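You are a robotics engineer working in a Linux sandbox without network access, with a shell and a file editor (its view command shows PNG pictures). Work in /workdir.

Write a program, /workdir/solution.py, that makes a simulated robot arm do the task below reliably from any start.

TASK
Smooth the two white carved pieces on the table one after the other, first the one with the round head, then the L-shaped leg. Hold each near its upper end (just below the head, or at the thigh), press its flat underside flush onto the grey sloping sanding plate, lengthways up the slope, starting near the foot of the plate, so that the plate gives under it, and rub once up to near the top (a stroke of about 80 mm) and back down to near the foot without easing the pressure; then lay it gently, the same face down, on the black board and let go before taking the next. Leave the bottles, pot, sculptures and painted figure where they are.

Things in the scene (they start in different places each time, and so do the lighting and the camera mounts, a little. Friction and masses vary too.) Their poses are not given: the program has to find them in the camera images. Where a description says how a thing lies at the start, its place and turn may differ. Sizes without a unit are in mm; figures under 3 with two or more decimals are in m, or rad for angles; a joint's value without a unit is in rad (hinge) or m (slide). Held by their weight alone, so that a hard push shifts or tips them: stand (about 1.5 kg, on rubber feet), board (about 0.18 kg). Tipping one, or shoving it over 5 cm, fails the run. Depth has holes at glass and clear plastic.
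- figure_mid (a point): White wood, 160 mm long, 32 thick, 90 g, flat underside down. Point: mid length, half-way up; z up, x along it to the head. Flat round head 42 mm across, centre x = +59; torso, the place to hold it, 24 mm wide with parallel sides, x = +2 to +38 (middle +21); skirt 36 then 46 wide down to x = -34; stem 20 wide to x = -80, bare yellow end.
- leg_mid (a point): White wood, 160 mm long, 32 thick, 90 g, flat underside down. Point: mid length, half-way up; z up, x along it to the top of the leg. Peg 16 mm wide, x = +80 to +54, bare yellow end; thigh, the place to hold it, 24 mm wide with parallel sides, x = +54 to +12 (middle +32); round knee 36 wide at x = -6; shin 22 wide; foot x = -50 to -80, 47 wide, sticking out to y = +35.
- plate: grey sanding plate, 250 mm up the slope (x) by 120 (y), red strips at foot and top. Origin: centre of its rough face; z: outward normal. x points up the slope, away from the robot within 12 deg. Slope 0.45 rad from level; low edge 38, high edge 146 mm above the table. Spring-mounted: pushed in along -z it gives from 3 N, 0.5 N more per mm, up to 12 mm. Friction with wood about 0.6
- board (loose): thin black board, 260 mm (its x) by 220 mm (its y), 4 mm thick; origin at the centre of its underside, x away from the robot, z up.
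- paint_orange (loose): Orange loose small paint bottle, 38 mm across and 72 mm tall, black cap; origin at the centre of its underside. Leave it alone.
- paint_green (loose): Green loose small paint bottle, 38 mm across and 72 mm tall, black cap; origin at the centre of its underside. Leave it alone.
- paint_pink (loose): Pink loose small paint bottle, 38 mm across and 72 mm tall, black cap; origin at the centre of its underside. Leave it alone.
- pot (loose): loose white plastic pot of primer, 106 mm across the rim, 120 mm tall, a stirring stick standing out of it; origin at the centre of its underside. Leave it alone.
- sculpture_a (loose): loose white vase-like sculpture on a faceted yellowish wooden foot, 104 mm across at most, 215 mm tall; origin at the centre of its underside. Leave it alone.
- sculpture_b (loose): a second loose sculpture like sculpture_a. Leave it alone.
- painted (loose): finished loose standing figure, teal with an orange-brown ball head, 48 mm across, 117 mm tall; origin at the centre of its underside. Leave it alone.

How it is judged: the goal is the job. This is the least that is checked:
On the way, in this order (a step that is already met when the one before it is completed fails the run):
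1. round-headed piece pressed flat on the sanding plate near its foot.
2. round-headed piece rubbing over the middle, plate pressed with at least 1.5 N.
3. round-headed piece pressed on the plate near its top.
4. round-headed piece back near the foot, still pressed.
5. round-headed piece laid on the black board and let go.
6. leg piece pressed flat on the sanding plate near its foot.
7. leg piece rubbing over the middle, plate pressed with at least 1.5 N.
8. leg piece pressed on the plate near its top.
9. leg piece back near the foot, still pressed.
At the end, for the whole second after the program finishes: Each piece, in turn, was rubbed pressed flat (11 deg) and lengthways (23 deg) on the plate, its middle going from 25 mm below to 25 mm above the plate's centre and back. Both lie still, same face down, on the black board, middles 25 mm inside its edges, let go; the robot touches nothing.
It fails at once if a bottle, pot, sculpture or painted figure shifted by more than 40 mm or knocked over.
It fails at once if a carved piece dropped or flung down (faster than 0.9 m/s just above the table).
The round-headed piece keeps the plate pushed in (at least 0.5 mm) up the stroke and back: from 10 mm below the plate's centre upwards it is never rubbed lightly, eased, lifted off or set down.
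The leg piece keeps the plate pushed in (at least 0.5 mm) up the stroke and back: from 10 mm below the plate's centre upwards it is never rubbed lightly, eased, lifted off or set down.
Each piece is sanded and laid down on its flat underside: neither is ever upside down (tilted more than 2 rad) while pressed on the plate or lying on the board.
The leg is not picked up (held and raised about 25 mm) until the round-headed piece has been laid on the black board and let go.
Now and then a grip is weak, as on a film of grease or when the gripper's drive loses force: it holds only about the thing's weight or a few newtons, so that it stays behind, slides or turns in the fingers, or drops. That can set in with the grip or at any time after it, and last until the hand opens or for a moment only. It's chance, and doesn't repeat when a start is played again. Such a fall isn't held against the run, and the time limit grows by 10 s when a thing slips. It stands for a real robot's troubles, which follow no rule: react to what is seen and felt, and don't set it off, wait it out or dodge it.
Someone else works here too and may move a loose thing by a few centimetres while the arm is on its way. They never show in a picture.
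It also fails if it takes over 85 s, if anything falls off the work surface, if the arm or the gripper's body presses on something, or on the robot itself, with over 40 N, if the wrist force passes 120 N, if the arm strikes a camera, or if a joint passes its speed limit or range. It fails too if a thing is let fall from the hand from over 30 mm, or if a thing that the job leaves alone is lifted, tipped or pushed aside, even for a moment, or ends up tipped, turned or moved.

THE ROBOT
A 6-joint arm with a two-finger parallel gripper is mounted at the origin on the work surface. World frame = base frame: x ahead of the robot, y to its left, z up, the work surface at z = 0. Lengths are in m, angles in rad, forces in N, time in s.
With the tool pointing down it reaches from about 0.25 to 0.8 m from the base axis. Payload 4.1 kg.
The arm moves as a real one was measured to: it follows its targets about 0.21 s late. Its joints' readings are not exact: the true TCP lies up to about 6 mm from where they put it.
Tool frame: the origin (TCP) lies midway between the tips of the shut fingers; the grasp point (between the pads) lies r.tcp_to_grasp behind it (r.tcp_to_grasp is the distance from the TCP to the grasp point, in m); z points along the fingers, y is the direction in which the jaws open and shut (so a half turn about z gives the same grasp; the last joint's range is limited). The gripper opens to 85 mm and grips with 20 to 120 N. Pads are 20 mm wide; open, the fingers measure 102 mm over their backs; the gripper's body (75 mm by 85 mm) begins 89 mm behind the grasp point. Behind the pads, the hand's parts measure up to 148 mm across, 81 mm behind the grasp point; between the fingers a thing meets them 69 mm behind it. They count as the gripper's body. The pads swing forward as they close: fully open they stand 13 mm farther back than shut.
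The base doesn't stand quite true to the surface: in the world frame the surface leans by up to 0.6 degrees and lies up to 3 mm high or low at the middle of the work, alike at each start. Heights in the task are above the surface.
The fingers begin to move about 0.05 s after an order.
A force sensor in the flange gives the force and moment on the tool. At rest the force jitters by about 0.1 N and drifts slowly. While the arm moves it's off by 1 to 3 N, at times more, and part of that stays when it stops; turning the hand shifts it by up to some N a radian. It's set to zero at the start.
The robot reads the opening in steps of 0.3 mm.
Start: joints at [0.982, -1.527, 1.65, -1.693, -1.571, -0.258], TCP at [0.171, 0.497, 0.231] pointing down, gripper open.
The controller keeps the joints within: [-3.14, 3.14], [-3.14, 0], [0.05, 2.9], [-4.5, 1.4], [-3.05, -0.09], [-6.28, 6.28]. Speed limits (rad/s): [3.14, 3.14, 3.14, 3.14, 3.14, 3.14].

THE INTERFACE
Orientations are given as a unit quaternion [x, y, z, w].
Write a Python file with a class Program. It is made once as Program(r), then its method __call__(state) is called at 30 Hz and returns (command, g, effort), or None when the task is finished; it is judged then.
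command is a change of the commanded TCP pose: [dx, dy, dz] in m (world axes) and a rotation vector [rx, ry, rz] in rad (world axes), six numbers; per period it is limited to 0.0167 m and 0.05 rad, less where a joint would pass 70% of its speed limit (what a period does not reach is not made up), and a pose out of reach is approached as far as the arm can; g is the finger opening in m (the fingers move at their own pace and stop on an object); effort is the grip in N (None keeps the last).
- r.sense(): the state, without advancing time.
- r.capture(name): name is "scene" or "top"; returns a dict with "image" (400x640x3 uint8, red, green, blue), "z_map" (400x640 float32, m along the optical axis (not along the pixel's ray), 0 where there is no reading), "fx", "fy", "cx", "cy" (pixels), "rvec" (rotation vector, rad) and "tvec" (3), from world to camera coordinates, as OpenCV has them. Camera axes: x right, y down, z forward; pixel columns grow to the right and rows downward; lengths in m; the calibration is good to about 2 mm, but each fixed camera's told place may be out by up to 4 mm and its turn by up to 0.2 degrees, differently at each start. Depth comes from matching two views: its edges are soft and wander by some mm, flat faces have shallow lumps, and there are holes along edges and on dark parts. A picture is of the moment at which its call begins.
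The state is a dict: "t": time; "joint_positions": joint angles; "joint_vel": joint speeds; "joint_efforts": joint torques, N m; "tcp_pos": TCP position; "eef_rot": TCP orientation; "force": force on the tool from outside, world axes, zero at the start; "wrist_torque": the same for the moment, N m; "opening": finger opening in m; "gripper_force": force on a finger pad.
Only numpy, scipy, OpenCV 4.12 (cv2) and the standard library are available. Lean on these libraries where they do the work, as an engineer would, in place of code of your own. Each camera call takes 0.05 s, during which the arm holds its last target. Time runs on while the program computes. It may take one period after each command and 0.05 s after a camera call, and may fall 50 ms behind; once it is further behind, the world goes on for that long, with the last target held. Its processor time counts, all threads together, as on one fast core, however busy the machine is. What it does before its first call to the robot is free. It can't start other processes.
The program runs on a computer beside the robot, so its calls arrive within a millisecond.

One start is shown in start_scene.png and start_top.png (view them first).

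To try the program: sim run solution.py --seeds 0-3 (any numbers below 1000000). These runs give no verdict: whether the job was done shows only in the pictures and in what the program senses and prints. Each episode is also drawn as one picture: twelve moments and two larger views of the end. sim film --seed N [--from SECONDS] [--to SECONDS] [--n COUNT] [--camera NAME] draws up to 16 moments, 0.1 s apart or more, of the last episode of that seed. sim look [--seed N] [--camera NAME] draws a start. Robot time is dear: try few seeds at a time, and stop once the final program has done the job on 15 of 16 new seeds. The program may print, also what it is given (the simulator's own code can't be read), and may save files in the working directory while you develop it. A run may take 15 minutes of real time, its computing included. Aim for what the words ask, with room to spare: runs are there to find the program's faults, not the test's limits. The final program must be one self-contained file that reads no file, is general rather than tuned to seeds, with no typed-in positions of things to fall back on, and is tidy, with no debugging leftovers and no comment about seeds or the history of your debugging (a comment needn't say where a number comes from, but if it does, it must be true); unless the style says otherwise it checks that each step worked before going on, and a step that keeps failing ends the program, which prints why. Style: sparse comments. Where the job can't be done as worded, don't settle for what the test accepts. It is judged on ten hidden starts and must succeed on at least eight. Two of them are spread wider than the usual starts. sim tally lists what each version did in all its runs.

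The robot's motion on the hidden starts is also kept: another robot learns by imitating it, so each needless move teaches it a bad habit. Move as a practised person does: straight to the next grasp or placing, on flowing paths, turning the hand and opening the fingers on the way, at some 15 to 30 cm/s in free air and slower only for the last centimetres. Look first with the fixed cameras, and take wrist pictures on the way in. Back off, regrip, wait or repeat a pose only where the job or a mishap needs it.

View /workdir/start_scene.png

View /workdir/start_top.png

```bash
cd /workdir; ls -la; sim --help; sim run --help; sim film --help; sim look --help; nproc; python3 -c "import cv2, scipy, numpy; print(cv2.__version__, scipy.__version__, numpy.__version__)"; python3 -c "import matplotlib"
```

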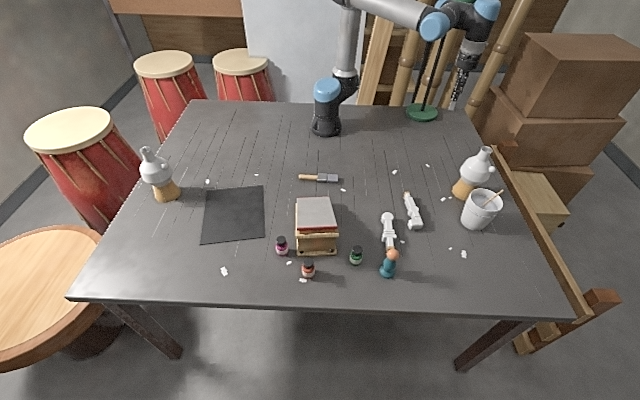

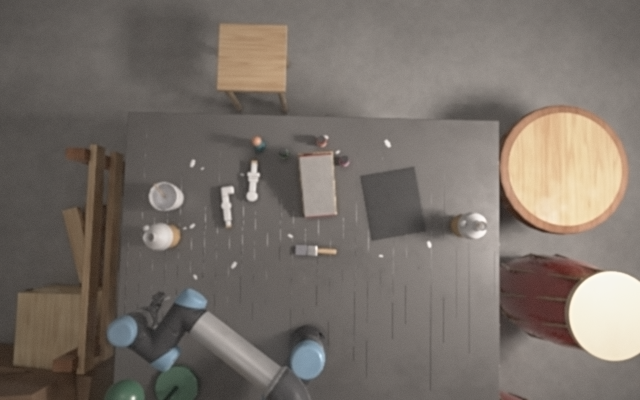

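```text
total 684
drwxr-xr-x  3 agent agent   4096 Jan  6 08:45 .
drwxr-xr-x 23 root  root    4096 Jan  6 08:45 ..
drwxr-xr-x  2 agent agent   4096 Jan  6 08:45 pics
-rw-r--r--  1 agent agent 382716 Jan  1  1970 start_scene.png
-rw-r--r--  1 agent agent 300535 Jan  1  1970 start_top.png
usage: sim [-h] {run,look,film,tally} ...

positional arguments:
  {run,look,film,tally}

options:
  -h, --help            show this help message and exit
usage: sim run [-h] [--seeds SEEDS] [--film] program

positional arguments:
  program

options:
  -h, --help     show this help message and exit
  --seeds SEEDS
  --film
usage: sim film [-h] [--seed SEED] [--from START] [--to STOP] [--n N]
                [--camera CAMERA]

options:
  -h, --help       show this help message and exit
  --seed SEED
  --from START
  --to STOP
  --n N
  --camera CAMERA
usage: sim look [-h] [--seed SEED] [--camera CAMERA]

options:
  -h, --help       show this help message and exit
  --seed SEED
  --camera CAMERA
4
4.12.0 1.16.1 2.3.5
Traceback (most recent call last):
  File "<string>", line 1, in <module>
    import matplotlib
ModuleNotFoundError: No module named 'matplotlib'
```

```bash
cd /workdir; mkdir -p data; cat > grab.py <<'E'
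import numpy as np, pickle, os, time
class Program:
    def __init__(s, r):
        s.r=r
        print([a for a in dir(r) if not a.startswith('_')], r.tcp_to_grasp)
    def __call__(s, st):
        d={'st':st}
        for k in range(2):
            for n in ('scene','top'):
                d[n+str(k)]=s.r.capture(n)
        i=len(os.listdir('/workdir/data'))
        pickle.dump(d,open('/workdir/data/g%d_%d.pkl'%(int(time.time()*1000),os.getpid()),'wb'))
        print(st)
        return None
E
time sim run grab.py --seeds 0-7; ls -la data pics; sim tally
```

```text
seed 0: ran (1.5 s)
  peaks (forces smoothed over 0.04 s; joint_speed as a share of its limit): {'wrist_N': 0.02, 'joint_speed': 0.0}
  printed:
    ['MotionError', 'capture', 'sense', 'tcp_to_grasp'] 0.0188
    {'t': 0.0, 'joint_positions': array([ 0.981876, -1.527108,  1.64964 , -1.693188, -1.5708  , -0.258156]), 'joint_vel': array([ 0.00038967, -0.00021577, -0.0011082 , -0.00033924, -0.00095322,
           -0.0001909 ]), 'joint_efforts': array([-2.35819091e-01, -2.47003593e+01, -2.29360741e+01, -2.53937271e+00,
           -1.68689886e-02,  1.28603786e-02]), 'tcp_pos': array([0.17051624, 0.49650439, 0.231142  ]), 'eef_rot': array([ 8.13869158e-01,  5.81048181e-01, -6.49694303e-05,  2.65565165e-05]), 'force': array([0., 0., 0.]), 'wrist_torque': array([-3.95879187e-05, -5.57014664e-04,  3.36943963e-04]), 'gripper_force': 0.0, 'opening': 0.085475}
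seed 1: ran (1.5 s)
  peaks (forces smoothed over 0.04 s; joint_speed as a share of its limit): {'wrist_N': 0.02, 'joint_speed': 0.0}
  printed:
    ['MotionError', 'capture', 'sense', 'tcp_to_grasp'] 0.0188
    {'t': 0.0, 'joint_positions': array([ 0.9819  , -1.527084,  1.649604, -1.693212, -1.570788, -0.258084]), 'joint_vel': array([-2.80326357e-04,  2.56535273e-04, -9.65299724e-04,  2.36735523e-05,
            9.11165579e-04,  6.54485203e-04]), 'joint_efforts': array([-2.28844988e-01, -2.47425317e+01, -2.29201568e+01, -2.53459664e+00,
            1.86694877e-02,  2.99450234e-02]), 'tcp_pos': array([0.1705134 , 0.49652873, 0.23114982]), 'eef_rot': array([ 8.13883104e-01,  5.81028649e-01, -5.02584976e-05,  1.45752301e-05]), 'force': array([0., 0., 0.]), 'wrist_torque': array([0.00645612, 0.00430383, 0.00243274]), 'gripper_force': 0.0, 'opening': 0.085475}
seed 2: ran (1.5 s)
  peaks (forces smoothed over 0.04 s; joint_speed as a share of its limit): {'wrist_N': 0.02, 'joint_speed': 0.0}
  printed:
    ['MotionError', 'capture', 'sense', 'tcp_to_grasp'] 0.0188
    {'t': 0.0, 'joint_positions': array([ 0.981936, -1.527084,  1.649616, -1.6932  , -1.570824, -0.258072]), 'joint_vel': array([-0.00040115, -0.00034838,  0.00047817,  0.00041357,  0.0004417 ,
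           -0.00090331]), 'joint_efforts': array([-2.35703558e-01, -2.47708804e+01, -2.29373310e+01, -2.54001384e+00,
           -1.39508030e-02, -2.31700507e-02]), 'tcp_pos': array([0.17050032, 0.49652206, 0.23114276]), 'eef_rot': array([ 8.13876130e-01,  5.81038416e-01, -5.51072504e-05,  3.56592777e-05]), 'force': array([0., 0., 0.]), 'wrist_torque': array([-9.91087161e-05,  9.37932704e-04,  7.07288911e-04]), 'gripper_force': 0.0, 'opening': 0.085475}
seed 3: ran (1.5 s)
  peaks (forces smoothed over 0.04 s; joint_speed as a share of its limit): {'wrist_N': 0.02, 'joint_speed': 0.0}
  printed:
    ['MotionError', 'capture', 'sense', 'tcp_to_grasp'] 0.0188
    {'t': 0.0, 'joint_positions': array([ 0.981912, -1.527096,  1.649592, -1.6932  , -1.570764, -0.258096]), 'joint_vel': array([-5.60705713e-04,  5.69829487e-04, -3.19172770e-05,  6.06430489e-04,
           -3.36763445e-04, -6.75785410e-04]), 'joint_efforts': array([-2.62620757e-01, -2.48185091e+01, -2.29445763e+01, -2.50393302e+00,
            1.22535353e-03, -4.61579991e-03]), 'tcp_pos': array([0.17050114, 0.49653468, 0.23116058]), 'eef_rot': array([ 8.13876132e-01,  5.81038415e-01, -4.88958711e-05,  1.22819862e-06]), 'force': array([0., 0., 0.]), 'wrist_torque': array([-0.00508254,  0.00079607,  0.00387455]), 'gripper_force': 0.0, 'opening': 0.085475}
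seed 4: ran (1.5 s)
  peaks (forces smoothed over 0.04 s; joint_speed as a share of its limit): {'wrist_N': 0.02, 'joint_speed': 0.0}
  printed:
    ['MotionError', 'capture', 'sense', 'tcp_to_grasp'] 0.0188
    {'t': 0.0, 'joint_positions': array([ 0.981912, -1.527084,  1.649616, -1.693176, -1.570788, -0.258108]), 'joint_vel': array([-2.00712117e-04,  3.15170555e-04, -4.13529320e-04, -3.68475352e-04,
           -5.92544135e-04,  3.95717537e-05]), 'joint_efforts': array([-2.41312217e-01, -2.47958334e+01, -2.29447203e+01, -2.52726024e+00,
           -4.27122684e-02, -1.76027152e-02]), 'tcp_pos': array([0.17049889, 0.49651798, 0.23114036]), 'eef_rot': array([ 8.13872644e-01,  5.81043297e-01, -7.27039875e-05,  2.30722166e-05]), 'force': array([0., 0., 0.]), 'wrist_torque': array([ 0.0009016 , -0.0016863 ,  0.00789105]), 'gripper_force': 0.0, 'opening': 0.085475}
seed 5: ran (1.5 s)
  peaks (forces smoothed over 0.04 s; joint_speed as a share of its limit): {'wrist_N': 0.02, 'joint_speed': 0.0}
  printed:
    ['MotionError', 'capture', 'sense', 'tcp_to_grasp'] 0.0188
    {'t': 0.0, 'joint_positions': array([ 0.981912, -1.527108,  1.649604, -1.693236, -1.570788, -0.258132]), 'joint_vel': array([ 0.00016845,  0.00110827, -0.0006103 , -0.00080075,  0.00015324,
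           -0.00020613]), 'joint_efforts': array([-2.38131089e-01, -2.48547768e+01, -2.29769327e+01, -2.51243723e+00,
           -5.13439595e-02,  1.49688681e-02]), 'tcp_pos': array([0.17051064, 0.49653557, 0.23116441]), 'eef_rot': array([ 8.13865673e-01,  5.81053065e-01, -2.78132554e-05,  6.07730667e-06]), 'force': array([0., 0., 0.]), 'wrist_torque': array([-0.00759427, -0.00267099, -0.0006479 ]), 'gripper_force': 0.0, 'opening': 0.085475}
seed 6: ran (1.5 s)
  peaks (forces smoothed over 0.04 s; joint_speed as a share of its limit): {'wrist_N': 0.02, 'joint_speed': 0.0}
  printed:
    ['MotionError', 'capture', 'sense', 'tcp_to_grasp'] 0.0188
    {'t': 0.0, 'joint_positions': array([ 0.981876, -1.52712 ,  1.649604, -1.693212, -1.570824, -0.258072]), 'joint_vel': array([-6.18588762e-04,  9.21072859e-04, -6.65707102e-05, -4.44975258e-04,
           -4.55756807e-04,  1.11853269e-04]), 'joint_efforts': array([-2.51312709e-01, -2.47992279e+01, -2.29394588e+01, -2.49712188e+00,
            1.68279032e-02,  1.43770419e-02]), 'tcp_pos': array([0.17053319, 0.49651642, 0.2311681 ]), 'eef_rot': array([ 8.13893562e-01,  5.81013999e-01, -2.70515671e-05,  2.50360143e-05]), 'force': array([0., 0., 0.]), 'wrist_torque': array([ 0.00093931, -0.00508221,  0.00350437]), 'gripper_force': 0.0, 'opening': 0.085475}
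seed 7: ran (1.5 s)
  peaks (forces smoothed over 0.04 s; joint_speed as a share of its limit): {'wrist_N': 0.02, 'joint_speed': 0.0}
  printed:
    ['MotionError', 'capture', 'sense', 'tcp_to_grasp'] 0.0188
    {'t': 0.0, 'joint_positions': array([ 0.981888, -1.527084,  1.649604, -1.693248, -1.570788, -0.25812 ]), 'joint_vel': array([-4.81173196e-04,  1.22341780e-04, -8.67556300e-05,  1.51251555e-04,
            6.58013619e-04, -7.50939270e-04]), 'joint_efforts': array([ -0.2421473 , -24.76296829, -22.96552585,  -2.46645127,
            -0.0385934 ,  -0.04472894]), 'tcp_pos': array([0.17052552, 0.49653592, 0.23115342]), 'eef_rot': array([ 8.13876132e-01,  5.81038416e-01, -3.34246808e-05,  8.20136081e-06]), 'force': array([0., 0., 0.]), 'wrist_torque': array([ 0.005989  , -0.00208751, -0.00552967]), 'gripper_force': 0.0, 'opening': 0.085475}
8 run
data:
total 56040
drwxr-xr-x 2 agent agent    4096 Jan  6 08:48 .
drwxr-xr-x 4 agent agent    4096 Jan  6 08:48 ..
-rw-r--r-- 1 agent agent 7169903 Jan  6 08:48 g1799225309145_870.pkl
-rw-r--r-- 1 agent agent 7169903 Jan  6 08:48 g1799225309156_873.pkl
-rw-r--r-- 1 agent agent 7169903 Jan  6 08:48 g1799225309228_874.pkl
-rw-r--r-- 1 agent agent 7169903 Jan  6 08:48 g1799225309250_875.pkl
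-rw-r--r-- 1 agent agent 7169903 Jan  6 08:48 g1799225312746_1563.pkl
-rw-r--r-- 1 agent agent 7169903 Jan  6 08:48 g1799225312765_1559.pkl
-rw-r--r-- 1 agent agent 7169903 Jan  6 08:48 g1799225312768_1564.pkl
-rw-r--r-- 1 agent agent 7169903 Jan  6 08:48 g1799225312771_1562.pkl

pics:
total 8
drwxr-xr-x 2 agent agent 4096 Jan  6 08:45 .
drwxr-xr-x 4 agent agent 4096 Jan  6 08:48 ..
version 1, grab.py: 8 runs, on seeds 0-7; peak wrist force 0 N, highest fall 0 mm, largest shift of a thing to be left alone 0 mm
The program as it stands hasn't run.

real	0m7.761s
user	0m0.016s
sys	0m0.012s
```

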